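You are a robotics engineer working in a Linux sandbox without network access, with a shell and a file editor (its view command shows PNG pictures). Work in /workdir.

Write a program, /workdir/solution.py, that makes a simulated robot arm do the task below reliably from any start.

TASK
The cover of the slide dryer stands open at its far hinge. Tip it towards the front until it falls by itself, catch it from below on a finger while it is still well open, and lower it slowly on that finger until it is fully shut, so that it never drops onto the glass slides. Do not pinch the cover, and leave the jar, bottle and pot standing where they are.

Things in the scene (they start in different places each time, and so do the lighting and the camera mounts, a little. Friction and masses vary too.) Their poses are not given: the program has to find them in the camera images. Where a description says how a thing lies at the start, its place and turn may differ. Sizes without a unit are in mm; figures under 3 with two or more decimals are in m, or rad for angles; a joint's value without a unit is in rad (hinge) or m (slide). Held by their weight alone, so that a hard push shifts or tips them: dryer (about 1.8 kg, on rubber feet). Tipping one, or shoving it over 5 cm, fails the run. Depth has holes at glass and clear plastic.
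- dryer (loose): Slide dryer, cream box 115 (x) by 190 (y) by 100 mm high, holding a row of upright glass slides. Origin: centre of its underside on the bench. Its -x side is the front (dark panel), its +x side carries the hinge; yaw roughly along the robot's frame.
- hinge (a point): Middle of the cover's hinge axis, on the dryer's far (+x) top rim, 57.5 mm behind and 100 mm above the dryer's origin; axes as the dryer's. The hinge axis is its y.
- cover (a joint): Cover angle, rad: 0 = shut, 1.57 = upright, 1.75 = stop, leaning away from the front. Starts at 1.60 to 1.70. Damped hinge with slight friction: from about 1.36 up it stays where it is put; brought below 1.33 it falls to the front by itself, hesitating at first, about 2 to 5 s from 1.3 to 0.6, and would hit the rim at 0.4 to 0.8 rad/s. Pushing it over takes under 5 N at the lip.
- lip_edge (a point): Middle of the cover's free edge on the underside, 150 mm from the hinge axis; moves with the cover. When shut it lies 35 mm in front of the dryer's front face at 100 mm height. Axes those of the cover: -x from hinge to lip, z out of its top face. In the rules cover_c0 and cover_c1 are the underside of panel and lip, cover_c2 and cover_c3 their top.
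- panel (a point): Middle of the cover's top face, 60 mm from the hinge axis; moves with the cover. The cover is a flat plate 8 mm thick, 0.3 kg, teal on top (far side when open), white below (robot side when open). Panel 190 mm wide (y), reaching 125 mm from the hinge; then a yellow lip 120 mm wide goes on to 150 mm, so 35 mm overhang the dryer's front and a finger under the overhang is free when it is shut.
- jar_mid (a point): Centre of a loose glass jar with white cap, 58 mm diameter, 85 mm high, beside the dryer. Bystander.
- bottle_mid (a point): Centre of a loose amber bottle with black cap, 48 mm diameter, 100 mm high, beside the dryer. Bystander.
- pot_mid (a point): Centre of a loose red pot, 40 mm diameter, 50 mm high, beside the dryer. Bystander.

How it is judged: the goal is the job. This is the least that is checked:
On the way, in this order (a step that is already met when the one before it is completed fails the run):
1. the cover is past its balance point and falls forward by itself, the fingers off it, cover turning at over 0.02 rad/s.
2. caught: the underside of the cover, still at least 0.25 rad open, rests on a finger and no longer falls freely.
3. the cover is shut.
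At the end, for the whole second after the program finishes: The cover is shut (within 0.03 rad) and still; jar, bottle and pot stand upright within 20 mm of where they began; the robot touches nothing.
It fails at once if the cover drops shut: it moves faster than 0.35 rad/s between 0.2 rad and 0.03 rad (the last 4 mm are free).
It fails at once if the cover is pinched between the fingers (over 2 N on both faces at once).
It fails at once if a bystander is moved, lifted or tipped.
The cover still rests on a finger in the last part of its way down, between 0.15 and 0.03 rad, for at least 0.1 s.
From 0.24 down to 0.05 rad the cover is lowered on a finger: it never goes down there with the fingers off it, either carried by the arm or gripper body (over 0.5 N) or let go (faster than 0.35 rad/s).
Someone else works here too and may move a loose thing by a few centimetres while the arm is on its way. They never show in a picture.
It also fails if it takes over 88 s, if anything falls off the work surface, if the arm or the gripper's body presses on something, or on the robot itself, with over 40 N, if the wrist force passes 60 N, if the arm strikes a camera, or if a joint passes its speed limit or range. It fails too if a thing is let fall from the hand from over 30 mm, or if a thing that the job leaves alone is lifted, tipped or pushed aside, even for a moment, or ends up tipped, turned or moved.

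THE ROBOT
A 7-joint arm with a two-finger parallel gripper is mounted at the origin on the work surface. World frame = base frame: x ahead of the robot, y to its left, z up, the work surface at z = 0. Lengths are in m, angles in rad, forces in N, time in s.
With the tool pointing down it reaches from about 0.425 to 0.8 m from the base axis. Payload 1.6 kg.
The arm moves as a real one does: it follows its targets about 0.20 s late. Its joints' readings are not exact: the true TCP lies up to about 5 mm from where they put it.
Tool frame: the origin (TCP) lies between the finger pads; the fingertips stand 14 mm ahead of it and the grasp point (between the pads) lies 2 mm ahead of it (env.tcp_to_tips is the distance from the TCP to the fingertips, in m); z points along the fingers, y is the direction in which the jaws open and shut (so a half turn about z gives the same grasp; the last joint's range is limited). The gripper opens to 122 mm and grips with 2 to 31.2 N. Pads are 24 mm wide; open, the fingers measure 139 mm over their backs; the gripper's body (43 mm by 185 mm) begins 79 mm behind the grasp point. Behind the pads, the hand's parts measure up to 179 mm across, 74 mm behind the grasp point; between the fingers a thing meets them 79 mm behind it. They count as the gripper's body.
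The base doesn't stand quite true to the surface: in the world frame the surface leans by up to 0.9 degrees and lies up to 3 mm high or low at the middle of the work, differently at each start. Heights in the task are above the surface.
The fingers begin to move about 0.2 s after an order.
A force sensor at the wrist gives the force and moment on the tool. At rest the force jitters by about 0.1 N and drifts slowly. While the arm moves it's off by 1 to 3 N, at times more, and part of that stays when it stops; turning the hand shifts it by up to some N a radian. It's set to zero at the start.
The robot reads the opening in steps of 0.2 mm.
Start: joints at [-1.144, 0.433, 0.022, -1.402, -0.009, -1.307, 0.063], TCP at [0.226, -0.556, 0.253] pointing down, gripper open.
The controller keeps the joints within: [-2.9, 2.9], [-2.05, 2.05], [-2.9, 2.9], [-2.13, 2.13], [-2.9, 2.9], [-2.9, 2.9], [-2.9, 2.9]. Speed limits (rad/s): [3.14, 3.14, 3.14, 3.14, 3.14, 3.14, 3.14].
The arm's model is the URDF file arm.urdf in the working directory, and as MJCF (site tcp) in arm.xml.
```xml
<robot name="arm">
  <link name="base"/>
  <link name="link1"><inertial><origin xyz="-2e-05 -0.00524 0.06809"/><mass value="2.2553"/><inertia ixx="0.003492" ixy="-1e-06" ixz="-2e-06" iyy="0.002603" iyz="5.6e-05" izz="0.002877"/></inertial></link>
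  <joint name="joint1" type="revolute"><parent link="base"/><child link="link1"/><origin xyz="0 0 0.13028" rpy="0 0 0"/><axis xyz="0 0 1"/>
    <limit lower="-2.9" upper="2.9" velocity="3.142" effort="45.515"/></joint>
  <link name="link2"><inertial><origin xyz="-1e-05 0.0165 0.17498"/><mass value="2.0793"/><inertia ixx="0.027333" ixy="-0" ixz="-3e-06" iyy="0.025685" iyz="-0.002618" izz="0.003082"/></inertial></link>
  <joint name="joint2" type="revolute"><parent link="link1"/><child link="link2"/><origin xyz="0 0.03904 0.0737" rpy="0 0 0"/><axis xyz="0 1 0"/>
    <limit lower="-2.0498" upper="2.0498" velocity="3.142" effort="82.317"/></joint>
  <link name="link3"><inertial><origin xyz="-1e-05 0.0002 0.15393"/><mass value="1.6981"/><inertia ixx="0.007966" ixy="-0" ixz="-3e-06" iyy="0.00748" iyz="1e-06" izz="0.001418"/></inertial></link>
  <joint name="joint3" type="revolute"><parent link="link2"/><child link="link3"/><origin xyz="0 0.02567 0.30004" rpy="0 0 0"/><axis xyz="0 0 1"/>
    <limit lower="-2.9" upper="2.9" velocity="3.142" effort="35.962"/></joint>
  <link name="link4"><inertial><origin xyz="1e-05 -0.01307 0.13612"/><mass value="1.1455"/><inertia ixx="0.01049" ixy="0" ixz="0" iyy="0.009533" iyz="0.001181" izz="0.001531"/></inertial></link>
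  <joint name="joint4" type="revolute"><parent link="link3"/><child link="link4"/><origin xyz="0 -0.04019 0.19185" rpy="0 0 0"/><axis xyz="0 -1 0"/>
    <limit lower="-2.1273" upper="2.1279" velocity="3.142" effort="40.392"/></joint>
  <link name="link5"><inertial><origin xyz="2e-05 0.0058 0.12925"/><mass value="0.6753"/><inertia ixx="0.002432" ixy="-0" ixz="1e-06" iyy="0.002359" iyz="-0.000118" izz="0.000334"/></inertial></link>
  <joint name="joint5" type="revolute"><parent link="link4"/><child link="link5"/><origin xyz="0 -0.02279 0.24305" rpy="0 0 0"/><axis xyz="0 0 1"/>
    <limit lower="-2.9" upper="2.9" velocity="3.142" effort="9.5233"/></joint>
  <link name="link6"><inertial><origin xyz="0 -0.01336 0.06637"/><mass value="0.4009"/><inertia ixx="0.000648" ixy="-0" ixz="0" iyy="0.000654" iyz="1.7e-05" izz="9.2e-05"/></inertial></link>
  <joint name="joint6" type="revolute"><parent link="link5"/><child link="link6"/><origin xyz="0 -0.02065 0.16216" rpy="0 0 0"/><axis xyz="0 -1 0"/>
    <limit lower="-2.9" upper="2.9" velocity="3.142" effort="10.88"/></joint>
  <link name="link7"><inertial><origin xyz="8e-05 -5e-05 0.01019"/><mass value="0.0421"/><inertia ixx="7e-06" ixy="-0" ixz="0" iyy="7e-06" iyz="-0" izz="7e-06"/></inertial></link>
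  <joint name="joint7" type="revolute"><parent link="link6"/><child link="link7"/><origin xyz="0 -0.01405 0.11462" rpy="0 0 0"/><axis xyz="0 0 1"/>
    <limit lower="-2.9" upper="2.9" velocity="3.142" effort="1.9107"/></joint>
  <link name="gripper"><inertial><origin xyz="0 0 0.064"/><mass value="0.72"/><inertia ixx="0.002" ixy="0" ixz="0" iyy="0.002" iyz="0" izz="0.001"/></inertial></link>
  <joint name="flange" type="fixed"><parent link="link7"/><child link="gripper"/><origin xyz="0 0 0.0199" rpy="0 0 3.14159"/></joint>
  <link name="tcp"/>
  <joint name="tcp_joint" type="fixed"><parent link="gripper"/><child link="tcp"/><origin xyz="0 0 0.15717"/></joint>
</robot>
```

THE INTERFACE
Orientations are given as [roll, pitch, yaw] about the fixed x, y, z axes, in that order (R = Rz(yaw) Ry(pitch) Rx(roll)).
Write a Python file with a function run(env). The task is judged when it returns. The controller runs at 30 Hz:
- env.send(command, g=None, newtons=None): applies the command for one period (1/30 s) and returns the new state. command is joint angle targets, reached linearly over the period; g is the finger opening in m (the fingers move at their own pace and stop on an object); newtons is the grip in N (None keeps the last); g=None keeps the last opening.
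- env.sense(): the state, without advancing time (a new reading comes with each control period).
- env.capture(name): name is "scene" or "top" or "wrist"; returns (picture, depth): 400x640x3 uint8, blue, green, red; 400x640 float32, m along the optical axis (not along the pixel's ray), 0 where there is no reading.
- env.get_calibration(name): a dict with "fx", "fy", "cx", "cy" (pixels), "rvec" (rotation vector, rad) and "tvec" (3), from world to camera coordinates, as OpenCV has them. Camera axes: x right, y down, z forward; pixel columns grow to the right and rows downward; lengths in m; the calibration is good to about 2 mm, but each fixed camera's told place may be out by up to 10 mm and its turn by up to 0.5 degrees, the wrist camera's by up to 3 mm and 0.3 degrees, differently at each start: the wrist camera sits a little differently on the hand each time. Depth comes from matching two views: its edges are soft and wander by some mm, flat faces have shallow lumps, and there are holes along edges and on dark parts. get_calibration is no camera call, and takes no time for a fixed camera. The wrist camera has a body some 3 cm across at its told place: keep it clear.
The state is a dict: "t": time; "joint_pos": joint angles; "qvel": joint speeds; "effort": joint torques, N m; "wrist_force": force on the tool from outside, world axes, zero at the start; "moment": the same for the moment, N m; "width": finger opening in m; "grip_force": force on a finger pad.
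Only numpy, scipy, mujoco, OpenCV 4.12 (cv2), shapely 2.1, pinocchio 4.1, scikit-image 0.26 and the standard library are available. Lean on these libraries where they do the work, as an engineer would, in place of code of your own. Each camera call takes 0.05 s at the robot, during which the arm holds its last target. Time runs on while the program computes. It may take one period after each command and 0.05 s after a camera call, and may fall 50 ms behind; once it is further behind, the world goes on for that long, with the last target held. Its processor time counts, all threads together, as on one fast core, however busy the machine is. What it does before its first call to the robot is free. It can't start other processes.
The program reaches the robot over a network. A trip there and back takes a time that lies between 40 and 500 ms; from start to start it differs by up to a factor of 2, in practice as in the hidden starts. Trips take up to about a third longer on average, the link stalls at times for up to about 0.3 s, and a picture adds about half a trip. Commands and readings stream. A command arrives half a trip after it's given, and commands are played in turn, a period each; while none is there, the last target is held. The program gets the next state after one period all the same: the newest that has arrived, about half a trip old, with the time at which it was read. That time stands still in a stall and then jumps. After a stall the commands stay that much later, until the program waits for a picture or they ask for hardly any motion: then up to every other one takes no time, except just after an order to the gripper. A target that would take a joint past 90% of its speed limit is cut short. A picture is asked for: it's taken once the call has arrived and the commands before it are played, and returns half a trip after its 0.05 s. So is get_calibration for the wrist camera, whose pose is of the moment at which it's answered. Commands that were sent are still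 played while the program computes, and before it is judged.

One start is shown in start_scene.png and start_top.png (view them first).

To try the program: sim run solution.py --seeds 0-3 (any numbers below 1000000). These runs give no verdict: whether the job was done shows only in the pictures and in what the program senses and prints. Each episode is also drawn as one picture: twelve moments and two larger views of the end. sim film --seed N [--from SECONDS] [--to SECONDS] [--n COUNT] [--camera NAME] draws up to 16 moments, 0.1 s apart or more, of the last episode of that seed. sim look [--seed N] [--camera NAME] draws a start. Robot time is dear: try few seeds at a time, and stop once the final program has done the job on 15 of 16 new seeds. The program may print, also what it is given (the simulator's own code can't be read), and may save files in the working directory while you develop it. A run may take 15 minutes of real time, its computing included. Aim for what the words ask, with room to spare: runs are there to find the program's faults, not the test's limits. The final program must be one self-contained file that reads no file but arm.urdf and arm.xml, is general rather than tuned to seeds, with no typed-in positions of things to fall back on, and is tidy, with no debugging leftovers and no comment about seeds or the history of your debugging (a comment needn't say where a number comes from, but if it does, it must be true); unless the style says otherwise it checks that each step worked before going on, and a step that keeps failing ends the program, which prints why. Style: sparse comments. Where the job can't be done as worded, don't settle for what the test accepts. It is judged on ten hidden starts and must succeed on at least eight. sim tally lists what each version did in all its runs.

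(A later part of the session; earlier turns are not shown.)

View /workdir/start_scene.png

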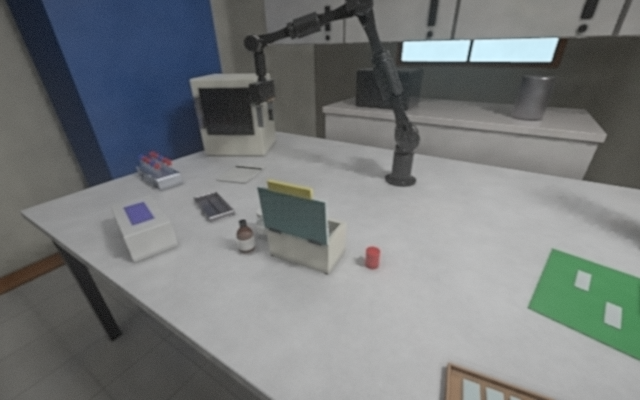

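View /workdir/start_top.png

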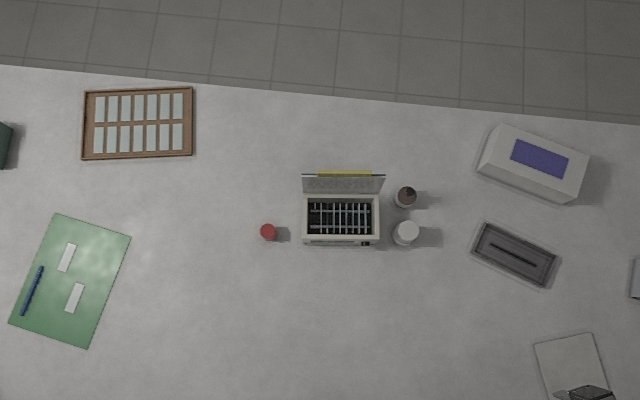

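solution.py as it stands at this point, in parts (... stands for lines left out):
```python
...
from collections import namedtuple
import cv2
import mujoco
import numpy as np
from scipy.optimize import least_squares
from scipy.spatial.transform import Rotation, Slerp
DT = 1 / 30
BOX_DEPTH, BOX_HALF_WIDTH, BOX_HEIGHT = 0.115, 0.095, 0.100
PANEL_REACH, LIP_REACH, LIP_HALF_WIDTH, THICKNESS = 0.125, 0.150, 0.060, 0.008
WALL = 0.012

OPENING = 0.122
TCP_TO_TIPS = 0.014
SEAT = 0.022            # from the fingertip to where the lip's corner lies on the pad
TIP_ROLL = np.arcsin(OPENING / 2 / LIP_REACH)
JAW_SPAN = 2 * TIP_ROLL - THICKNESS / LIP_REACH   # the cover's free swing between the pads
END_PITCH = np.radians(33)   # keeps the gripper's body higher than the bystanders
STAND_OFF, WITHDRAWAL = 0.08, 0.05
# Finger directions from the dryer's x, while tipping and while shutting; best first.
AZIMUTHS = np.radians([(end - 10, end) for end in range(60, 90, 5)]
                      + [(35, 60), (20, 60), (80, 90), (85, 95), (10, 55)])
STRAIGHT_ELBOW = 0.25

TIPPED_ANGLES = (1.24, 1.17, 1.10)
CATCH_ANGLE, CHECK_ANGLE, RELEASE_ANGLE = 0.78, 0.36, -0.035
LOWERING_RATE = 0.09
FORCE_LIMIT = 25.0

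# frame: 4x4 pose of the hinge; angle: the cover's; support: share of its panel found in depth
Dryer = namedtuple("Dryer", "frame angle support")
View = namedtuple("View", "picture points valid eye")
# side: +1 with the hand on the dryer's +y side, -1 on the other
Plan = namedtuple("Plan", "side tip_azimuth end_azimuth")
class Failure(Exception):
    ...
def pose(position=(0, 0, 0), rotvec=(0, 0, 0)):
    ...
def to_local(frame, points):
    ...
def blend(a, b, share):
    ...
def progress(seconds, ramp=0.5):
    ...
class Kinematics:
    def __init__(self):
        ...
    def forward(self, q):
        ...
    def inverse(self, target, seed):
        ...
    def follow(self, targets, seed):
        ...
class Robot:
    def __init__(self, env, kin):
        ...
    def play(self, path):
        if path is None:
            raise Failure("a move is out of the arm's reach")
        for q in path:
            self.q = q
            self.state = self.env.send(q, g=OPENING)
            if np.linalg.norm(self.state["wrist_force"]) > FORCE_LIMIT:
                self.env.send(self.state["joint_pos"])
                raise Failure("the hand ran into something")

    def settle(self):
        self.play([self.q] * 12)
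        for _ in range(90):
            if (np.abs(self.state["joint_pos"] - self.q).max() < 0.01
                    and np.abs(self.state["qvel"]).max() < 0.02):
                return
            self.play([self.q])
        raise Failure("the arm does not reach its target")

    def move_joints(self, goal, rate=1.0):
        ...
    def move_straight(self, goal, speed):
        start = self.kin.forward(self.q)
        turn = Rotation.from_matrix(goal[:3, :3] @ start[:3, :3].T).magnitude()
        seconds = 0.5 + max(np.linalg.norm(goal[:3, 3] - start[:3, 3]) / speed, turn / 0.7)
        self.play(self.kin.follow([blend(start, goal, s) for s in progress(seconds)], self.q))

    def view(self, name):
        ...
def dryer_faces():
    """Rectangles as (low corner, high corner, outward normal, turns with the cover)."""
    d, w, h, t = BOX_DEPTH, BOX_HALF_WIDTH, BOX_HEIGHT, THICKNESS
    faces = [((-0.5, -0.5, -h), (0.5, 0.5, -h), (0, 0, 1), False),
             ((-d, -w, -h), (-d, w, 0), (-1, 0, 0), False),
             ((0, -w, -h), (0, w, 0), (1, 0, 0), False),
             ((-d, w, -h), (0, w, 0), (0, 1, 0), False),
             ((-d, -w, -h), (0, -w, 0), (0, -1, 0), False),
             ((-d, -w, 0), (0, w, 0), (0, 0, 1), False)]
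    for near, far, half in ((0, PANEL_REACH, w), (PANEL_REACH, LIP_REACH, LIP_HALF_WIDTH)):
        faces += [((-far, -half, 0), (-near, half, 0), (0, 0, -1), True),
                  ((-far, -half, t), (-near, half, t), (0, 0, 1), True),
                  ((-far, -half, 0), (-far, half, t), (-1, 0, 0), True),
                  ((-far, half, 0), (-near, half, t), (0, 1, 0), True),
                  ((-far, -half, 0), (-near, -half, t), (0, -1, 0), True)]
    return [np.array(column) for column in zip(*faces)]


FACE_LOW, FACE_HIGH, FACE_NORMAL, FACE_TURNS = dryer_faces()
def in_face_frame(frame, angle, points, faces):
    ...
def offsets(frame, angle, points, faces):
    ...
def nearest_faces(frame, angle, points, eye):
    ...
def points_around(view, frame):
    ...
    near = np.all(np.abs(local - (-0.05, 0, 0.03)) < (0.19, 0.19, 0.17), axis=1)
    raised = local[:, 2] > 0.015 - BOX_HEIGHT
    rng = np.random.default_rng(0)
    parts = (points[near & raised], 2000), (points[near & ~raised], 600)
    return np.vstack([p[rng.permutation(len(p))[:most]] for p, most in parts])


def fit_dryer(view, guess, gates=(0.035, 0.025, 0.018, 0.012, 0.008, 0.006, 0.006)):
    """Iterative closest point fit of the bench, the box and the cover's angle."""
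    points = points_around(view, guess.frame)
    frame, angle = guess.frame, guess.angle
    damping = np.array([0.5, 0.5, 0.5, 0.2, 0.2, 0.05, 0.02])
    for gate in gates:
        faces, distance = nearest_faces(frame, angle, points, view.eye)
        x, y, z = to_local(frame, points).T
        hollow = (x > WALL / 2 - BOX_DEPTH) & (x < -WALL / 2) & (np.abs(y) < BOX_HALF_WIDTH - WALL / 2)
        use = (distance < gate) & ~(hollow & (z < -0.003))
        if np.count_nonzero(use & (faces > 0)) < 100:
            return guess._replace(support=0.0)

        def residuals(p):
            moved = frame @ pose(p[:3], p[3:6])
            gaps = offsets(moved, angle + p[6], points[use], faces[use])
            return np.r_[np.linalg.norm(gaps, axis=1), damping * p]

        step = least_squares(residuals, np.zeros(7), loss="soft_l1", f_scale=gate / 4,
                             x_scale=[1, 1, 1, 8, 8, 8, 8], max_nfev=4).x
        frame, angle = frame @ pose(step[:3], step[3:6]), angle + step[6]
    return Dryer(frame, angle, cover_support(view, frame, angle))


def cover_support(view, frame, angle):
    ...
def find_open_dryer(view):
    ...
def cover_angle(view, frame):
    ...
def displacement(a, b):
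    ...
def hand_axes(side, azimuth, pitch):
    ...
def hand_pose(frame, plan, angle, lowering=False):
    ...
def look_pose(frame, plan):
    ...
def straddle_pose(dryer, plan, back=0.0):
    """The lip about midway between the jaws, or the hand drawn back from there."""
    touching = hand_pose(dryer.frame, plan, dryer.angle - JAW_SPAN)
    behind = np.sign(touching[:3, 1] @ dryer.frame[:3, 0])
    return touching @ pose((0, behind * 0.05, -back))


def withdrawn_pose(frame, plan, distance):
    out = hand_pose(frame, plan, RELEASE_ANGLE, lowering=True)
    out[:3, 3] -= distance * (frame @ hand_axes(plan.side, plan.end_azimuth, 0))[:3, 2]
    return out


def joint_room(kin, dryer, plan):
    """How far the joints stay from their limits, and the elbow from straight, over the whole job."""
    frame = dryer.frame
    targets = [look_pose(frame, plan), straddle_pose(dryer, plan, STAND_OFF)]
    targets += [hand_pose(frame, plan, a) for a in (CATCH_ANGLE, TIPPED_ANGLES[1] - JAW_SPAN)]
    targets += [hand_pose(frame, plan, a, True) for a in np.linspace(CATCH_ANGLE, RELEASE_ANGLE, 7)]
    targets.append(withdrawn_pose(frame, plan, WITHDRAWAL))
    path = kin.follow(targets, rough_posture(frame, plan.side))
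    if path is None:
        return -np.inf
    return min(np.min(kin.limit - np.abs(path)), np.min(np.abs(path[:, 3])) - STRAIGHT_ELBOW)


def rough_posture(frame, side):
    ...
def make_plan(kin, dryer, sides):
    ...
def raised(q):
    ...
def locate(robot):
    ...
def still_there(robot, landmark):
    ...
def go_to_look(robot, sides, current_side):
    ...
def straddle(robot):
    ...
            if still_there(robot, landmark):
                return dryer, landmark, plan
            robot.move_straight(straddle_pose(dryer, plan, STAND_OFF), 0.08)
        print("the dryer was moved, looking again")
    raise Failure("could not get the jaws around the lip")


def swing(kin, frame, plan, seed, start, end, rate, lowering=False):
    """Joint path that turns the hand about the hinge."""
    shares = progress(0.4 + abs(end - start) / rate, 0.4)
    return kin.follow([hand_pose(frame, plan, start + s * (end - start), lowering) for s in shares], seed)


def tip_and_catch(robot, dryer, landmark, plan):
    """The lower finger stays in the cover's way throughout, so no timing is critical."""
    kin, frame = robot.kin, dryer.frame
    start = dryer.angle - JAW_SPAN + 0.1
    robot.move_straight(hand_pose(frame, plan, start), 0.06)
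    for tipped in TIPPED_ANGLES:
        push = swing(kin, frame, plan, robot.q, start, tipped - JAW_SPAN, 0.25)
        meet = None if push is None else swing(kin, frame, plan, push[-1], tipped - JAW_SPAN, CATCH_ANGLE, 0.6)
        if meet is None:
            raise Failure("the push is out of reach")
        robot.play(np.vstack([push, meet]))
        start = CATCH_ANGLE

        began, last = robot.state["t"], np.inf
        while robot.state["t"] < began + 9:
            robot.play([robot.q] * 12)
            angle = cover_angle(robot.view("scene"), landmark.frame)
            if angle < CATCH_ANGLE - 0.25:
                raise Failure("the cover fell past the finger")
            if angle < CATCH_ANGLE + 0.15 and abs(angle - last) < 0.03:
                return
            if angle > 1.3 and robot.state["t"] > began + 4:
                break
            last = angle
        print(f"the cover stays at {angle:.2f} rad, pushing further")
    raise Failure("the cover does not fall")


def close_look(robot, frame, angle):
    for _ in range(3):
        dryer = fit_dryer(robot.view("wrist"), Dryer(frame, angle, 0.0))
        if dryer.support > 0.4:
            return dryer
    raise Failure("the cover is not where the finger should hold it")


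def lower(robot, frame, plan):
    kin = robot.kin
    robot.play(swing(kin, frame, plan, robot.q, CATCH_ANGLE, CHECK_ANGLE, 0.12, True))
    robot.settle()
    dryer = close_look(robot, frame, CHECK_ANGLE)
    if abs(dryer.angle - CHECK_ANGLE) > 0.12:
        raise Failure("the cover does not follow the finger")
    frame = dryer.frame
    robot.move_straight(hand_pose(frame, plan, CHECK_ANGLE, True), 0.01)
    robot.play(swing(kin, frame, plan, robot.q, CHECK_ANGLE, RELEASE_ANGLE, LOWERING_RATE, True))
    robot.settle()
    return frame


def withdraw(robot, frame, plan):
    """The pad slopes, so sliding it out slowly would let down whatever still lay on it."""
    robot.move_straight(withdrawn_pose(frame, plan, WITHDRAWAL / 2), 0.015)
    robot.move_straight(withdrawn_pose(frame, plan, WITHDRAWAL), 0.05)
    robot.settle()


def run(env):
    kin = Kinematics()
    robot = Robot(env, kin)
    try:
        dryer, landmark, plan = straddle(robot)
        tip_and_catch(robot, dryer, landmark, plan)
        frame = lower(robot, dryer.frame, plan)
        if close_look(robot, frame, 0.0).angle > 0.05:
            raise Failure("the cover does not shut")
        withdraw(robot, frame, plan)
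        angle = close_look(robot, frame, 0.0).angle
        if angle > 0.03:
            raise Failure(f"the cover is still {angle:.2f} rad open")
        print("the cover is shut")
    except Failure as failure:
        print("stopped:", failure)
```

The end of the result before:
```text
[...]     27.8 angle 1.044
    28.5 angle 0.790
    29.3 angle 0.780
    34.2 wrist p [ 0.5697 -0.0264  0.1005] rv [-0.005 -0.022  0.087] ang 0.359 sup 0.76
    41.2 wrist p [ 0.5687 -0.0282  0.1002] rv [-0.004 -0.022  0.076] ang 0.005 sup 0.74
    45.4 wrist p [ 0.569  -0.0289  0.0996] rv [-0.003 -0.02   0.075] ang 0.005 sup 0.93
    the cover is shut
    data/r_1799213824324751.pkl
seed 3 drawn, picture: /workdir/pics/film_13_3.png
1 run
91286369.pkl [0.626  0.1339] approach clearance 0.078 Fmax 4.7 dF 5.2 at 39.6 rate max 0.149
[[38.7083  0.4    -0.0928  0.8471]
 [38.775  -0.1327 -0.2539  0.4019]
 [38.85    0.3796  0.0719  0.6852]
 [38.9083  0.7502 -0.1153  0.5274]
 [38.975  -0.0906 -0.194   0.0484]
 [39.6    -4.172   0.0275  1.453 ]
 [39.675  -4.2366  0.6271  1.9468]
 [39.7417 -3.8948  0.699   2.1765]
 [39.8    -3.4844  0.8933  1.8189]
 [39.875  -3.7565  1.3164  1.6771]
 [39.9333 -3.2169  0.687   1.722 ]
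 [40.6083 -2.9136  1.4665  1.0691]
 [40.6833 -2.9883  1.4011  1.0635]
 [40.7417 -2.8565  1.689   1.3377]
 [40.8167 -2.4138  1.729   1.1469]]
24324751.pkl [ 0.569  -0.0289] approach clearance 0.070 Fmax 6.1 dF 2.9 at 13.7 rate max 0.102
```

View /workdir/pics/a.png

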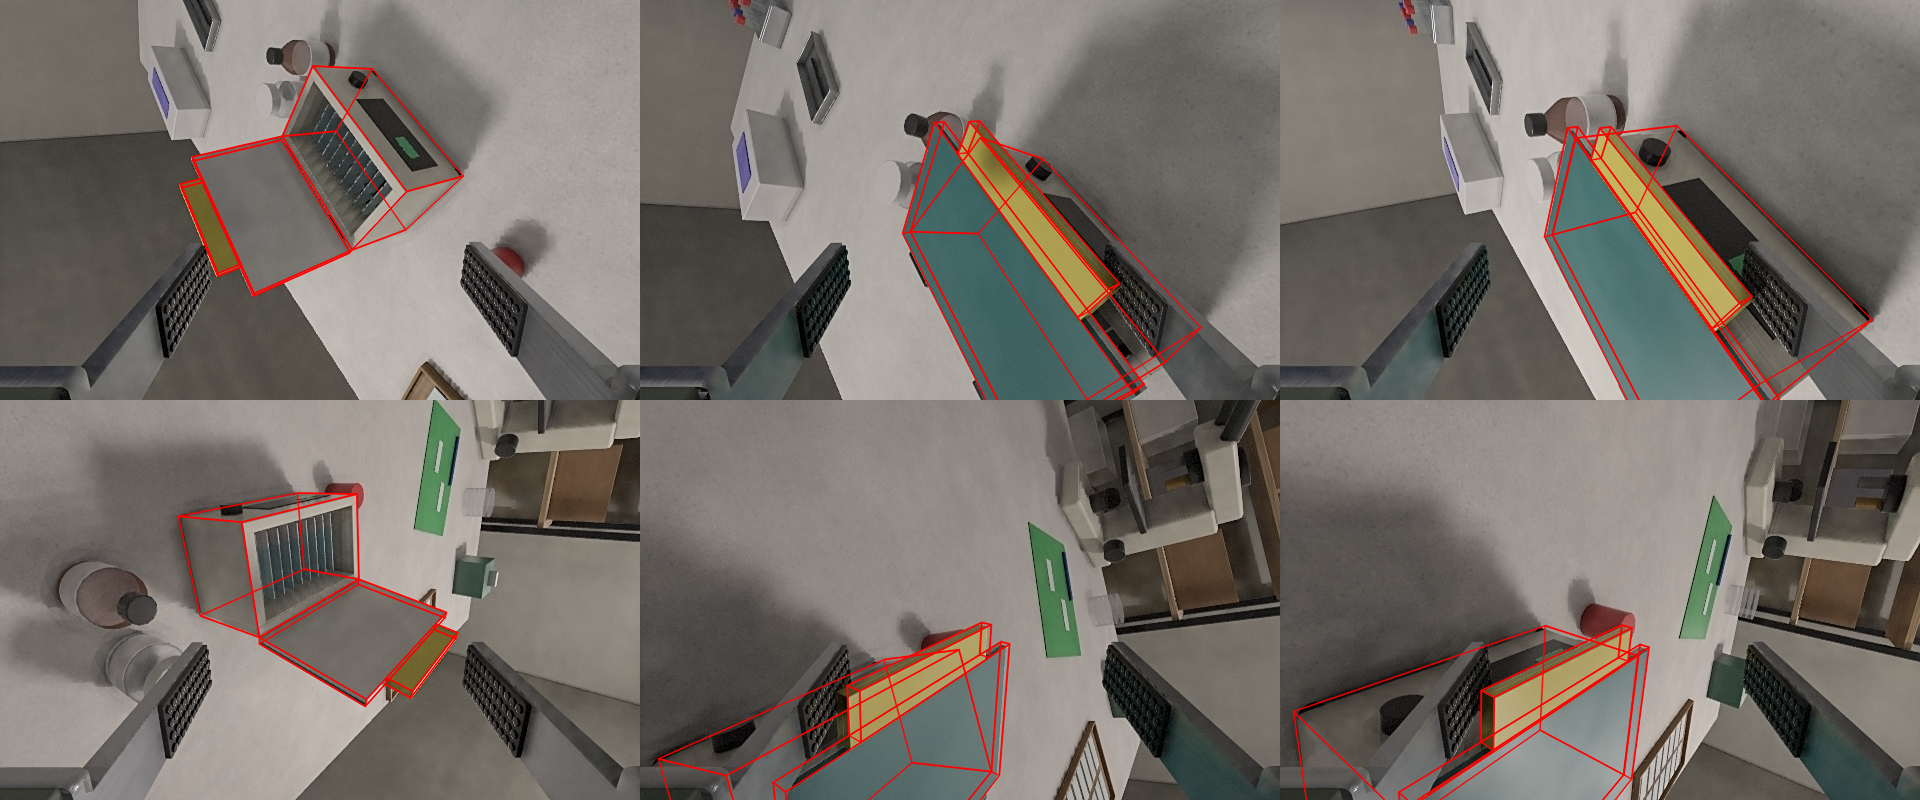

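```bash
cd /workdir; python - <<'E'
s=open('solution.py').read()
s=s.replace("LOWERING_RATE = 0.09","LOWERING_RATE = 0.07").replace("np.radians(33)","np.radians(35)")
s=s.replace("STAND_OFF, WITHDRAWAL = 0.08, 0.05","STAND_OFF = 0.08")
a=s.index('def withdrawn_pose'); b=s.index('def joint_room')
s=s[:a]+'''def withdrawal_poses(frame, plan):
    """Level out from under the lip, then back and up along the fingers."""
    out = hand_pose(frame, plan, RELEASE_ANGLE, lowering=True)
    out[:3, 3] -= 0.02 * (frame @ hand_axes(plan.side, plan.end_azimuth, 0))[:3, 2]
    return [out, out @ pose((0, 0, -0.04))]


'''+s[b:]
s=s.replace("targets.append(withdrawn_pose(frame, plan, WITHDRAWAL))","targets += withdrawal_poses(frame, plan)")
s=s.replace('''    robot.move_straight(withdrawn_pose(frame, plan, WITHDRAWAL / 2), 0.015)
    robot.move_straight(withdrawn_pose(frame, plan, WITHDRAWAL), 0.05)
''','''    for goal, speed in zip(withdrawal_poses(frame, plan), (0.012, 0.05)):
        robot.move_straight(goal, speed)
''')
s=s.replace('''abs(angle - last) < 0.03:
''','''abs(angle - last) < 0.03:
                print(f"caught the cover at {angle:.2f} rad")
''')
s=s.replace('''    frame = dryer.frame
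    robot.move_straight(hand_pose(frame, plan, CHECK''','''    print(f"the cover follows the finger, now at {dryer.angle:.2f} rad")
    frame = dryer.frame
    robot.move_straight(hand_pose(frame, plan, CHECK''')
s=s.replace('print("the cover is shut")','print(f"the cover is shut ({angle:.3f} rad)")')
s=s.replace('''        push = swing(kin, frame, plan, robot.q, start, tipped - JAW_SPAN, 0.25)
        meet = None if push is None else swing(kin, frame, plan, push[-1], tipped - JAW_SPAN, CATCH_ANGLE, 0.6)
        if meet is None:
            raise Failure("the push is out of reach")
        robot.play(np.vstack([push, meet]))
''','''        push = swing(frame, plan, start, tipped - JAW_SPAN, 0.25)
        meet = swing(frame, plan, tipped - JAW_SPAN, CATCH_ANGLE, 0.6)
        robot.follow(push + meet)
''')
s=s.replace("    kin, frame = robot.kin, dryer.frame\n    start","    frame = dryer.frame\n    start")
s=s.replace('''def swing(kin, frame, plan, seed, start, end, rate, lowering=False):
    """Joint path that turns the hand about the hinge."""''','''def swing(frame, plan, start, end, rate, lowering=False):
    """Tool poses, one a period, that turn the hand about the hinge."""''')
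s=s.replace("return kin.follow([hand_pose(frame, plan, start + s * (end - start), lowering) for s in shares], seed)","return [hand_pose(frame, plan, start + s * (end - start), lowering) for s in shares]")
s=s.replace("robot.play(swing(kin, frame, plan, robot.q, ","robot.follow(swing(frame, plan, ").replace("def lower(robot, frame, plan):\n    kin = robot.kin\n","def lower(robot, frame, plan):\n")
s=s.replace('''        if path is None:
            raise Failure("a move is out of the arm's reach")
        for q in path:''','''        for q in path:''')
s=s.replace('''    def settle(self):''','''    def follow(self, targets):
        path = self.kin.follow(targets, self.q)
        if path is None:
            raise Failure("a move is out of the arm's reach")
        self.play(path)

    def settle(self):''')
s=s.replace("self.play(self.kin.follow([blend(start, goal, s) for s in progress(seconds)], self.q))","self.follow([blend(start, goal, s) for s in progress(seconds)])")
s=s.replace("def fit_dryer(view, guess, gates=(0.035, 0.025, 0.018, 0.012, 0.008, 0.006, 0.006)):","def fit_dryer(view, guess):").replace("for gate in gates:","for gate in (0.035, 0.025, 0.018, 0.012, 0.008, 0.006, 0.006):")
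s=s.replace("seed","start_q").replace('''    kin = Kinematics()
    robot = Robot(env, kin)''','''    robot = Robot(env, Kinematics())''')
s=s.replace("The lower finger stays in the cover's way throughout, so no timing is critical.","Pushes the cover over, then brings the near finger, always in its path, up to meet it.")
s=s.replace('"""Rectangles as (low corner, high corner, outward normal, turns with the cover)."""','"""Rectangles as (low corner, high corner, outward normal, turns with the cover); the bench first."""')
open('solution.py','w').write(s)
E
cat solution.py; sim run solution.py --seeds 100-103
```

```text
"""Shut the slide dryer's cover gently.

The open jaws straddle a corner of the lip from the side. The far finger tips the cover,
the near one catches it, and the hand then turns about the hinge to lower it.
"""
from collections import namedtuple

import cv2
import mujoco
import numpy as np
from scipy.optimize import least_squares
from scipy.spatial.transform import Rotation, Slerp

DT = 1 / 30

BOX_DEPTH, BOX_HALF_WIDTH, BOX_HEIGHT = 0.115, 0.095, 0.100
PANEL_REACH, LIP_REACH, LIP_HALF_WIDTH, THICKNESS = 0.125, 0.150, 0.060, 0.008
WALL = 0.012

OPENING = 0.122
TCP_TO_TIPS = 0.014
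SEAT = 0.022            # from the fingertip to where the lip's corner lies on the pad
TIP_ROLL = np.arcsin(OPENING / 2 / LIP_REACH)
JAW_SPAN = 2 * TIP_ROLL - THICKNESS / LIP_REACH   # the cover's free swing between the pads
END_PITCH = np.radians(35)   # keeps the gripper's body higher than the bystanders
STAND_OFF = 0.08
# Finger directions from the dryer's x, while tipping and while shutting; best first.
AZIMUTHS = np.radians([(end - 10, end) for end in range(60, 90, 5)]
                      + [(35, 60), (20, 60), (80, 90), (85, 95), (10, 55)])
STRAIGHT_ELBOW = 0.25

TIPPED_ANGLES = (1.24, 1.17, 1.10)
CATCH_ANGLE, CHECK_ANGLE, RELEASE_ANGLE = 0.78, 0.36, -0.035
LOWERING_RATE = 0.07
FORCE_LIMIT = 25.0

# frame: 4x4 pose of the hinge; angle: the cover's; support: share of its panel found in depth
Dryer = namedtuple("Dryer", "frame angle support")
View = namedtuple("View", "picture points valid eye")
# side: +1 with the hand on the dryer's +y side, -1 on the other
Plan = namedtuple("Plan", "side tip_azimuth end_azimuth")


class Failure(Exception):
    pass


def pose(position=(0, 0, 0), rotvec=(0, 0, 0)):
    out = np.eye(4)
    out[:3, :3] = Rotation.from_rotvec(rotvec).as_matrix()
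    out[:3, 3] = position
    return out


def to_local(frame, points):
    return (points - frame[:3, 3]) @ frame[:3, :3]


def blend(a, b, share):
    out = (1 - share) * a + share * b
    out[:3, :3] = Slerp([0, 1], Rotation.from_matrix([a[:3, :3], b[:3, :3]]))(share).as_matrix()
    return out


def progress(seconds, ramp=0.5):
    """Shares of a move for each period: steady speed between smooth ramps."""
    t = (np.arange(max(2, round(seconds / DT))) + 0.5) * DT
    speed = np.sin(np.pi / 2 * np.clip(np.minimum(t, t[-1] + DT / 2 - t) / ramp, 0, 1)) ** 2
    return np.minimum(np.cumsum(speed) / speed.sum(), 1.0)


class Kinematics:
    def __init__(self):
        self.model = mujoco.MjModel.from_xml_path("arm.xml")
        self.data = mujoco.MjData(self.model)
        self.limit = self.model.jnt_range[:, 1] - 0.03

    def forward(self, q):
        self.data.qpos[:] = q
        mujoco.mj_kinematics(self.model, self.data)
        out = np.eye(4)
        out[:3, :3] = self.data.site_xmat[0].reshape(3, 3)
        out[:3, 3] = self.data.site_xpos[0]
        return out

    def inverse(self, target, start_q):
        """Joints for a tool pose with joint 3 left as it is; None if out of reach."""
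        q = np.array(start_q, float)
        free = [0, 1, 3, 4, 5, 6]
        jac = np.zeros((6, 7))
        for _ in range(60):
            now = self.forward(q)
            turn = cv2.Rodrigues(target[:3, :3] @ now[:3, :3].T)[0].ravel()
            error = np.r_[target[:3, 3] - now[:3, 3], turn]
            if np.abs(error).max() < 2e-5:
                return q
            mujoco.mj_comPos(self.model, self.data)
            mujoco.mj_jacSite(self.model, self.data, jac[:3], jac[3:], 0)
            j = jac[:, free]
            step = np.linalg.solve(j.T @ j + 1e-5 * np.eye(6), j.T @ error)
            q[free] += step / max(1, np.abs(step).max() / 0.4)
            q = np.clip(q, -self.limit, self.limit)
        return None

    def follow(self, targets, start_q):
        path = []
        for target in targets:
            start_q = self.inverse(target, start_q)
            if start_q is None:
                return None
            path.append(start_q)
        return np.array(path)


class Robot:
    def __init__(self, env, kin):
        self.env, self.kin = env, kin
        self.state = env.sense()
        self.q = np.array(self.state["joint_pos"], float)

    def play(self, path):
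        for q in path:
            self.q = q
            self.state = self.env.send(q, g=OPENING)
            if np.linalg.norm(self.state["wrist_force"]) > FORCE_LIMIT:
                self.env.send(self.state["joint_pos"])
                raise Failure("the hand ran into something")

    def follow(self, targets):
        path = self.kin.follow(targets, self.q)
        if path is None:
            raise Failure("a move is out of the arm's reach")
        self.play(path)

    def settle(self):
        self.play([self.q] * 12)
        for _ in range(90):
            if (np.abs(self.state["joint_pos"] - self.q).max() < 0.01
                    and np.abs(self.state["qvel"]).max() < 0.02):
                return
            self.play([self.q])
        raise Failure("the arm does not reach its target")

    def move_joints(self, goal, rate=1.0):
        start = self.q
        seconds = 0.6 + np.abs(goal - start).max() / rate
        self.play([start + s * (goal - start) for s in progress(seconds, 0.6)])

    def move_straight(self, goal, speed):
        start = self.kin.forward(self.q)
        turn = Rotation.from_matrix(goal[:3, :3] @ start[:3, :3].T).magnitude()
        seconds = 0.5 + max(np.linalg.norm(goal[:3, 3] - start[:3, 3]) / speed, turn / 0.7)
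        self.follow([blend(start, goal, s) for s in progress(seconds)])

    def view(self, name):
        """A camera's picture and its points in the world; the hand's own points are not valid."""
        picture, depth = self.env.capture(name)
        cal = self.env.get_calibration(name)
        camera = pose(cal["tvec"], cal["rvec"])
        v, u = np.indices(depth.shape)
        rays = np.dstack([(u - cal["cx"]) / cal["fx"], (v - cal["cy"]) / cal["fy"], np.ones(u.shape)])
        points = to_local(camera, rays * depth[..., None])
        x, y, z = np.moveaxis(to_local(self.kin.forward(self.q), points), -1, 0)
        hand = (np.abs(x) < 0.035) & (np.abs(y) < 0.11) & (z < 0.03) & (z > -0.3)
        return View(picture, points, (depth > 0) & ~hand, to_local(camera, np.zeros(3)))


def dryer_faces():
    """Rectangles as (low corner, high corner, outward normal, turns with the cover); the bench first."""
    d, w, h, t = BOX_DEPTH, BOX_HALF_WIDTH, BOX_HEIGHT, THICKNESS
    faces = [((-0.5, -0.5, -h), (0.5, 0.5, -h), (0, 0, 1), False),
             ((-d, -w, -h), (-d, w, 0), (-1, 0, 0), False),
             ((0, -w, -h), (0, w, 0), (1, 0, 0), False),
             ((-d, w, -h), (0, w, 0), (0, 1, 0), False),
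             ((-d, -w, -h), (0, -w, 0), (0, -1, 0), False),
             ((-d, -w, 0), (0, w, 0), (0, 0, 1), False)]
    for near, far, half in ((0, PANEL_REACH, w), (PANEL_REACH, LIP_REACH, LIP_HALF_WIDTH)):
        faces += [((-far, -half, 0), (-near, half, 0), (0, 0, -1), True),
                  ((-far, -half, t), (-near, half, t), (0, 0, 1), True),
                  ((-far, -half, 0), (-far, half, t), (-1, 0, 0), True),
                  ((-far, half, 0), (-near, half, t), (0, 1, 0), True),
                  ((-far, -half, 0), (-near, -half, t), (0, -1, 0), True)]
    return [np.array(column) for column in zip(*faces)]


FACE_LOW, FACE_HIGH, FACE_NORMAL, FACE_TURNS = dryer_faces()


def in_face_frame(frame, angle, points, faces):
    local = to_local(frame, points)
    return np.where(FACE_TURNS[faces, None], to_local(pose(rotvec=(0, angle, 0)), local), local)


def offsets(frame, angle, points, faces):
    local = in_face_frame(frame, angle, points, faces)
    return local - np.clip(local, FACE_LOW[faces], FACE_HIGH[faces])


def nearest_faces(frame, angle, points, eye):
    """For each point the nearest face that looks at the camera, and the distance to it."""
    every = np.arange(len(FACE_LOW))
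    eyes = in_face_frame(frame, angle, eye, every)
    seen = every[np.sum((eyes - FACE_LOW) * FACE_NORMAL, axis=1) > 0]
    distance = np.linalg.norm(offsets(frame, angle, points[:, None], seen), axis=2)
    return seen[distance.argmin(axis=1)], distance.min(axis=1)


def points_around(view, frame):
    points = view.points[view.valid]
    local = to_local(frame, points)
    near = np.all(np.abs(local - (-0.05, 0, 0.03)) < (0.19, 0.19, 0.17), axis=1)
    raised = local[:, 2] > 0.015 - BOX_HEIGHT
    rng = np.random.default_rng(0)
    parts = (points[near & raised], 2000), (points[near & ~raised], 600)
    return np.vstack([p[rng.permutation(len(p))[:most]] for p, most in parts])


def fit_dryer(view, guess):
    """Iterative closest point fit of the bench, the box and the cover's angle."""
    points = points_around(view, guess.frame)
    frame, angle = guess.frame, guess.angle
    damping = np.array([0.5, 0.5, 0.5, 0.2, 0.2, 0.05, 0.02])
    for gate in (0.035, 0.025, 0.018, 0.012, 0.008, 0.006, 0.006):
        faces, distance = nearest_faces(frame, angle, points, view.eye)
        x, y, z = to_local(frame, points).T
        hollow = (x > WALL / 2 - BOX_DEPTH) & (x < -WALL / 2) & (np.abs(y) < BOX_HALF_WIDTH - WALL / 2)
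        use = (distance < gate) & ~(hollow & (z < -0.003))
        if np.count_nonzero(use & (faces > 0)) < 100:
            return guess._replace(support=0.0)

        def residuals(p):
            moved = frame @ pose(p[:3], p[3:6])
            gaps = offsets(moved, angle + p[6], points[use], faces[use])
            return np.r_[np.linalg.norm(gaps, axis=1), damping * p]

        step = least_squares(residuals, np.zeros(7), loss="soft_l1", f_scale=gate / 4,
                             x_scale=[1, 1, 1, 8, 8, 8, 8], max_nfev=4).x
        frame, angle = frame @ pose(step[:3], step[3:6]), angle + step[6]
    return Dryer(frame, angle, cover_support(view, frame, angle))


def cover_support(view, frame, angle):
    """Share of the panel's area that has depth points on it."""
    cover = frame @ pose(rotvec=(0, angle, 0))
    local = to_local(cover, view.points[view.valid][::2])
    face = THICKNESS if to_local(cover, view.eye)[2] > 0 else 0
    x, y, _ = local[np.abs(local[:, 2] - face) < 0.006].T
    area = [(-PANEL_REACH, -0.025), (-BOX_HALF_WIDTH, BOX_HALF_WIDTH)]
    return float(np.mean(np.histogram2d(x, y, bins=(6, 12), range=area)[0] > 0))


def find_open_dryer(view):
    """Starts from the yellow lip, which stands high while the cover is open."""
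    hue, saturation, _ = cv2.split(cv2.cvtColor(view.picture, cv2.COLOR_BGR2HSV))
    height = view.points[..., 2] - BOX_HEIGHT - LIP_REACH
    in_reach = np.linalg.norm(view.points[..., :2], axis=2) < 0.95
    mask = view.valid & in_reach & (np.abs(height) < 0.05) & (hue > 17) & (hue < 40) & (saturation > 50)
    _, labels, stats, _ = cv2.connectedComponentsWithStats(cv2.dilate(mask.astype(np.uint8), None))
    fits = []
    for label in 1 + np.argsort(-stats[1:, cv2.CC_STAT_AREA])[:2]:
        lip = view.points[mask & (labels == label)][:, :2]
        if len(lip) < 30:
            continue
        along = cv2.fitLine(lip.astype(np.float32), cv2.DIST_L1, 0, 0.01, 0.01)[:2, 0]
        along = along * np.sign(along[1])
        frame = pose((*np.median(lip, axis=0), BOX_HEIGHT), (0, 0, np.arctan2(-along[0], along[1])))
        fits.append(fit_dryer(view, Dryer(frame @ pose((-0.015, 0, 0)), 1.65, 0.0)))
    best = max(fits, key=lambda fit: fit.support, default=None)
    return best if best is not None and best.support > 0.6 else None


def cover_angle(view, frame):
    """The cover's angle, with the dryer's pose in this camera already known."""
    x, y, z = to_local(frame, view.points[view.valid]).T
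    reach = np.hypot(x, z)
    on_cover = (reach > 0.05) & (reach < PANEL_REACH) & (np.abs(y) < BOX_HALF_WIDTH - 0.015) & (z > 0)
    angles = np.arctan2(z, -x)[on_cover] - THICKNESS / reach[on_cover]
    if len(angles) < 50:
        raise Failure("the cover is not in view")
    counts, edges = np.histogram(angles, bins=np.arange(-0.2, 2.0, 0.05))
    peak = edges[np.convolve(counts, np.ones(3), "same").argmax()] + 0.025
    return float(np.median(angles[np.abs(angles - peak) < 0.12]))


def displacement(a, b):
    """How far the corners of the shut lip lie apart in two poses of the dryer."""
    corners = np.array([(-LIP_REACH, y, 0, 1) for y in (-LIP_HALF_WIDTH, LIP_HALF_WIDTH)])
    return np.linalg.norm((corners @ (a - b).T)[:, :2], axis=1).max()


def hand_axes(side, azimuth, pitch):
    """Fingers pointing in from the side and sloping down, jaws one above the other, camera in front."""
    finger = np.array([np.cos(pitch) * np.cos(azimuth), -side * np.cos(pitch) * np.sin(azimuth),
                       -np.sin(pitch)])
    camera = np.array([-np.sin(azimuth), -side * np.cos(azimuth), 0])
    out = np.eye(4)
    out[:3, :3] = np.column_stack([camera, np.cross(finger, camera), finger])
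    return out


def hand_pose(frame, plan, angle, lowering=False):
    """Tool pose in which the lip's corner would lie on the lower pad at this cover angle."""
    axes = pose(rotvec=(0, TIP_ROLL, 0)) @ hand_axes(plan.side, plan.tip_azimuth, 0)
    if lowering:
        share = np.clip((CATCH_ANGLE - angle) / (CATCH_ANGLE - CHECK_ANGLE), 0, 1)
        axes = blend(axes, hand_axes(plan.side, plan.end_azimuth, END_PITCH), share)
    corner = pose(rotvec=(0, angle, 0)) @ pose((-LIP_REACH, plan.side * LIP_HALF_WIDTH, 0))
    upward = np.sign(axes[2, 1])
    return frame @ corner @ axes @ pose((0, upward * OPENING / 2, SEAT - TCP_TO_TIPS))


def look_pose(frame, plan):
    """The wrist camera sees the front, one side and the cover from here."""
    around = pose((-BOX_DEPTH / 2, 0, 0), (0, 0, -plan.side * (plan.tip_azimuth - np.radians(50)) / 2))
    axes = hand_axes(plan.side, np.radians(66), np.radians(38))
    return frame @ around @ pose((-0.075, plan.side * 0.18, 0.17)) @ axes


def straddle_pose(dryer, plan, back=0.0):
    """The lip about midway between the jaws, or the hand drawn back from there."""
    touching = hand_pose(dryer.frame, plan, dryer.angle - JAW_SPAN)
    behind = np.sign(touching[:3, 1] @ dryer.frame[:3, 0])
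    return touching @ pose((0, behind * 0.05, -back))


def withdrawal_poses(frame, plan):
    """Level out from under the lip, then back and up along the fingers."""
    out = hand_pose(frame, plan, RELEASE_ANGLE, lowering=True)
    out[:3, 3] -= 0.02 * (frame @ hand_axes(plan.side, plan.end_azimuth, 0))[:3, 2]
    return [out, out @ pose((0, 0, -0.04))]


def joint_room(kin, dryer, plan):
    """How far the joints stay from their limits, and the elbow from straight, over the whole job."""
    frame = dryer.frame
    targets = [look_pose(frame, plan), straddle_pose(dryer, plan, STAND_OFF)]
    targets += [hand_pose(frame, plan, a) for a in (CATCH_ANGLE, TIPPED_ANGLES[1] - JAW_SPAN)]
    targets += [hand_pose(frame, plan, a, True) for a in np.linspace(CATCH_ANGLE, RELEASE_ANGLE, 7)]
    targets += withdrawal_poses(frame, plan)
    path = kin.follow(targets, rough_posture(frame, plan.side))
    if path is None:
        return -np.inf
    return min(np.min(kin.limit - np.abs(path)), np.min(np.abs(path[:, 3])) - STRAIGHT_ELBOW)


def rough_posture(frame, side):
    bearing = np.arctan2(frame[1, 3] + 0.3 * side, frame[0, 3] - 0.15)
    return np.array([bearing, 0.4, 0, -1.6, 2.3 * side, 1.5, 0.6 * side])


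def make_plan(kin, dryer, sides):
    for azimuths in AZIMUTHS:
        plans = [Plan(side, *azimuths) for side in sides]
        room, plan = max((joint_room(kin, dryer, plan), plan) for plan in plans)
        if room > 0.04:
            return plan
    return None


def raised(q):
    return q - np.array([0, 0.4, 0, 0, 0, 0, 0])


def locate(robot):
    """The open dryer as the scene camera has it; only good to a centimetre or two."""
    for _ in range(3):
        view = robot.view("scene")
        dryer = find_open_dryer(view)
        if dryer is None and (hint := find_open_dryer(robot.view("top"))) is not None:
            dryer = fit_dryer(view, hint)
        if dryer is not None and dryer.support > 0.6:
            return dryer
    raise Failure("no dryer with an open cover is in view")


def still_there(robot, landmark):
    now = fit_dryer(robot.view("scene"), landmark)
    return now.support > 0.4 and displacement(now.frame, landmark.frame) < 0.008


def go_to_look(robot, sides, current_side):
    """Brings the wrist camera up on a side from which the job can be done, and returns that side."""
    kin, dryer = robot.kin, locate(robot)
    if current_side in sides and (plan := make_plan(kin, dryer, [current_side])):
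        robot.move_straight(look_pose(dryer.frame, plan), 0.2)
        return current_side
    plan = make_plan(kin, dryer, sides)
    if plan is None:
        raise Failure("the dryer stands out of reach")
    goal = kin.inverse(look_pose(dryer.frame, plan), rough_posture(dryer.frame, plan.side))
    for q in (raised(robot.q), raised(goal), goal):
        robot.move_joints(q)
    return plan.side


def straddle(robot):
    """Measures the dryer from close by and puts the jaws around the lip; again if it was moved."""
    side, sides = None, [-1, 1]
    for _ in range(4):
        side = go_to_look(robot, sides, side)
        robot.settle()
        landmark = locate(robot)
        dryer = fit_dryer(robot.view("wrist"), landmark)
        if dryer.support < 0.6 or displacement(dryer.frame, landmark.frame) > 0.035:
            print("the cameras disagree about the dryer, looking again")
            continue
        plan = make_plan(robot.kin, dryer, [side])
        if plan is None:
            print("out of reach from this side, trying the other")
            sides = [-side]
            continue
        robot.move_straight(straddle_pose(dryer, plan, STAND_OFF), 0.15)
        robot.settle()
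        if still_there(robot, landmark):
            robot.move_straight(straddle_pose(dryer, plan), 0.08)
            robot.settle()
            if still_there(robot, landmark):
                return dryer, landmark, plan
            robot.move_straight(straddle_pose(dryer, plan, STAND_OFF), 0.08)
        print("the dryer was moved, looking again")
    raise Failure("could not get the jaws around the lip")


def swing(frame, plan, start, end, rate, lowering=False):
    """Tool poses, one a period, that turn the hand about the hinge."""
    shares = progress(0.4 + abs(end - start) / rate, 0.4)
    return [hand_pose(frame, plan, start + s * (end - start), lowering) for s in shares]


def tip_and_catch(robot, dryer, landmark, plan):
    """Pushes the cover over, then brings the near finger, always in its path, up to meet it."""
    frame = dryer.frame
    start = dryer.angle - JAW_SPAN + 0.1
    robot.move_straight(hand_pose(frame, plan, start), 0.06)
    for tipped in TIPPED_ANGLES:
        push = swing(frame, plan, start, tipped - JAW_SPAN, 0.25)
        meet = swing(frame, plan, tipped - JAW_SPAN, CATCH_ANGLE, 0.6)
        robot.follow(push + meet)
        start = CATCH_ANGLE

        began, last = robot.state["t"], np.inf
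        while robot.state["t"] < began + 9:
            robot.play([robot.q] * 12)
            angle = cover_angle(robot.view("scene"), landmark.frame)
            if angle < CATCH_ANGLE - 0.25:
                raise Failure("the cover fell past the finger")
            if angle < CATCH_ANGLE + 0.15 and abs(angle - last) < 0.03:
                print(f"caught the cover at {angle:.2f} rad")
                return
            if angle > 1.3 and robot.state["t"] > began + 4:
                break
            last = angle
        print(f"the cover stays at {angle:.2f} rad, pushing further")
    raise Failure("the cover does not fall")


def close_look(robot, frame, angle):
    for _ in range(3):
        dryer = fit_dryer(robot.view("wrist"), Dryer(frame, angle, 0.0))
        if dryer.support > 0.4:
            return dryer
    raise Failure("the cover is not where the finger should hold it")


def lower(robot, frame, plan):
    robot.follow(swing(frame, plan, CATCH_ANGLE, CHECK_ANGLE, 0.12, True))
    robot.settle()
    dryer = close_look(robot, frame, CHECK_ANGLE)
    if abs(dryer.angle - CHECK_ANGLE) > 0.12:
        raise Failure("the cover does not follow the finger")
    print(f"the cover follows the finger, now at {dryer.angle:.2f} rad")
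    frame = dryer.frame
    robot.move_straight(hand_pose(frame, plan, CHECK_ANGLE, True), 0.01)
    robot.follow(swing(frame, plan, CHECK_ANGLE, RELEASE_ANGLE, LOWERING_RATE, True))
    robot.settle()
    return frame


def withdraw(robot, frame, plan):
    """The pad slopes, so sliding it out slowly would let down whatever still lay on it."""
    for goal, speed in zip(withdrawal_poses(frame, plan), (0.012, 0.05)):
        robot.move_straight(goal, speed)
    robot.settle()


def run(env):
    robot = Robot(env, Kinematics())
    try:
        dryer, landmark, plan = straddle(robot)
        tip_and_catch(robot, dryer, landmark, plan)
        frame = lower(robot, dryer.frame, plan)
        if close_look(robot, frame, 0.0).angle > 0.05:
            raise Failure("the cover does not shut")
        withdraw(robot, frame, plan)
        angle = close_look(robot, frame, 0.0).angle
        if angle > 0.03:
            raise Failure(f"the cover is still {angle:.2f} rad open")
        print(f"the cover is shut ({angle:.3f} rad)")
    except Failure as failure:
        print("stopped:", failure)
seed 100: ran (39.28 s, 0.81 s of it while the program computed)
  peaks (forces smoothed over 0.04 s; joint_speed as a share of its limit): {'wrist_N': 2.88, 'joint_speed': 0.38}
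  printed:
    caught the cover at 0.79 rad
    the cover follows the finger, now at 0.34 rad
    the cover is shut (0.006 rad)
seed 101: ran (40.21 s, 0.81 s of it while the program computed)
  peaks (forces smoothed over 0.04 s; joint_speed as a share of its limit): {'wrist_N': 3.9, 'joint_speed': 0.38}
  printed:
    caught the cover at 0.79 rad
    the cover follows the finger, now at 0.35 rad
    the cover is shut (0.003 rad)
seed 102: ran (41.96 s, 0.85 s of it while the program computed)
  peaks (forces smoothed over 0.04 s; joint_speed as a share of its limit): {'wrist_N': 4.45, 'joint_speed': 0.37}
  printed:
    caught the cover at 0.78 rad
    the cover follows the finger, now at 0.34 rad
    the cover is shut (0.007 rad)
seed 103: ran (40.4 s, 0.87 s of it while the program computed)
  peaks (forces smoothed over 0.04 s; joint_speed as a share of its limit): {'wrist_N': 5.04, 'joint_speed': 0.45}
  printed:
    caught the cover at 0.80 rad
    the cover follows the finger, now at 0.37 rad
    the cover is shut (0.007 rad)
seed 100 drawn, picture: /workdir/pics/film_17_100.png
seed 101 drawn, picture: /workdir/pics/film_17_101.png
seed 102 drawn, picture: /workdir/pics/film_17_102.png
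seed 103 drawn, picture: /workdir/pics/film_17_103.png
4 run
```

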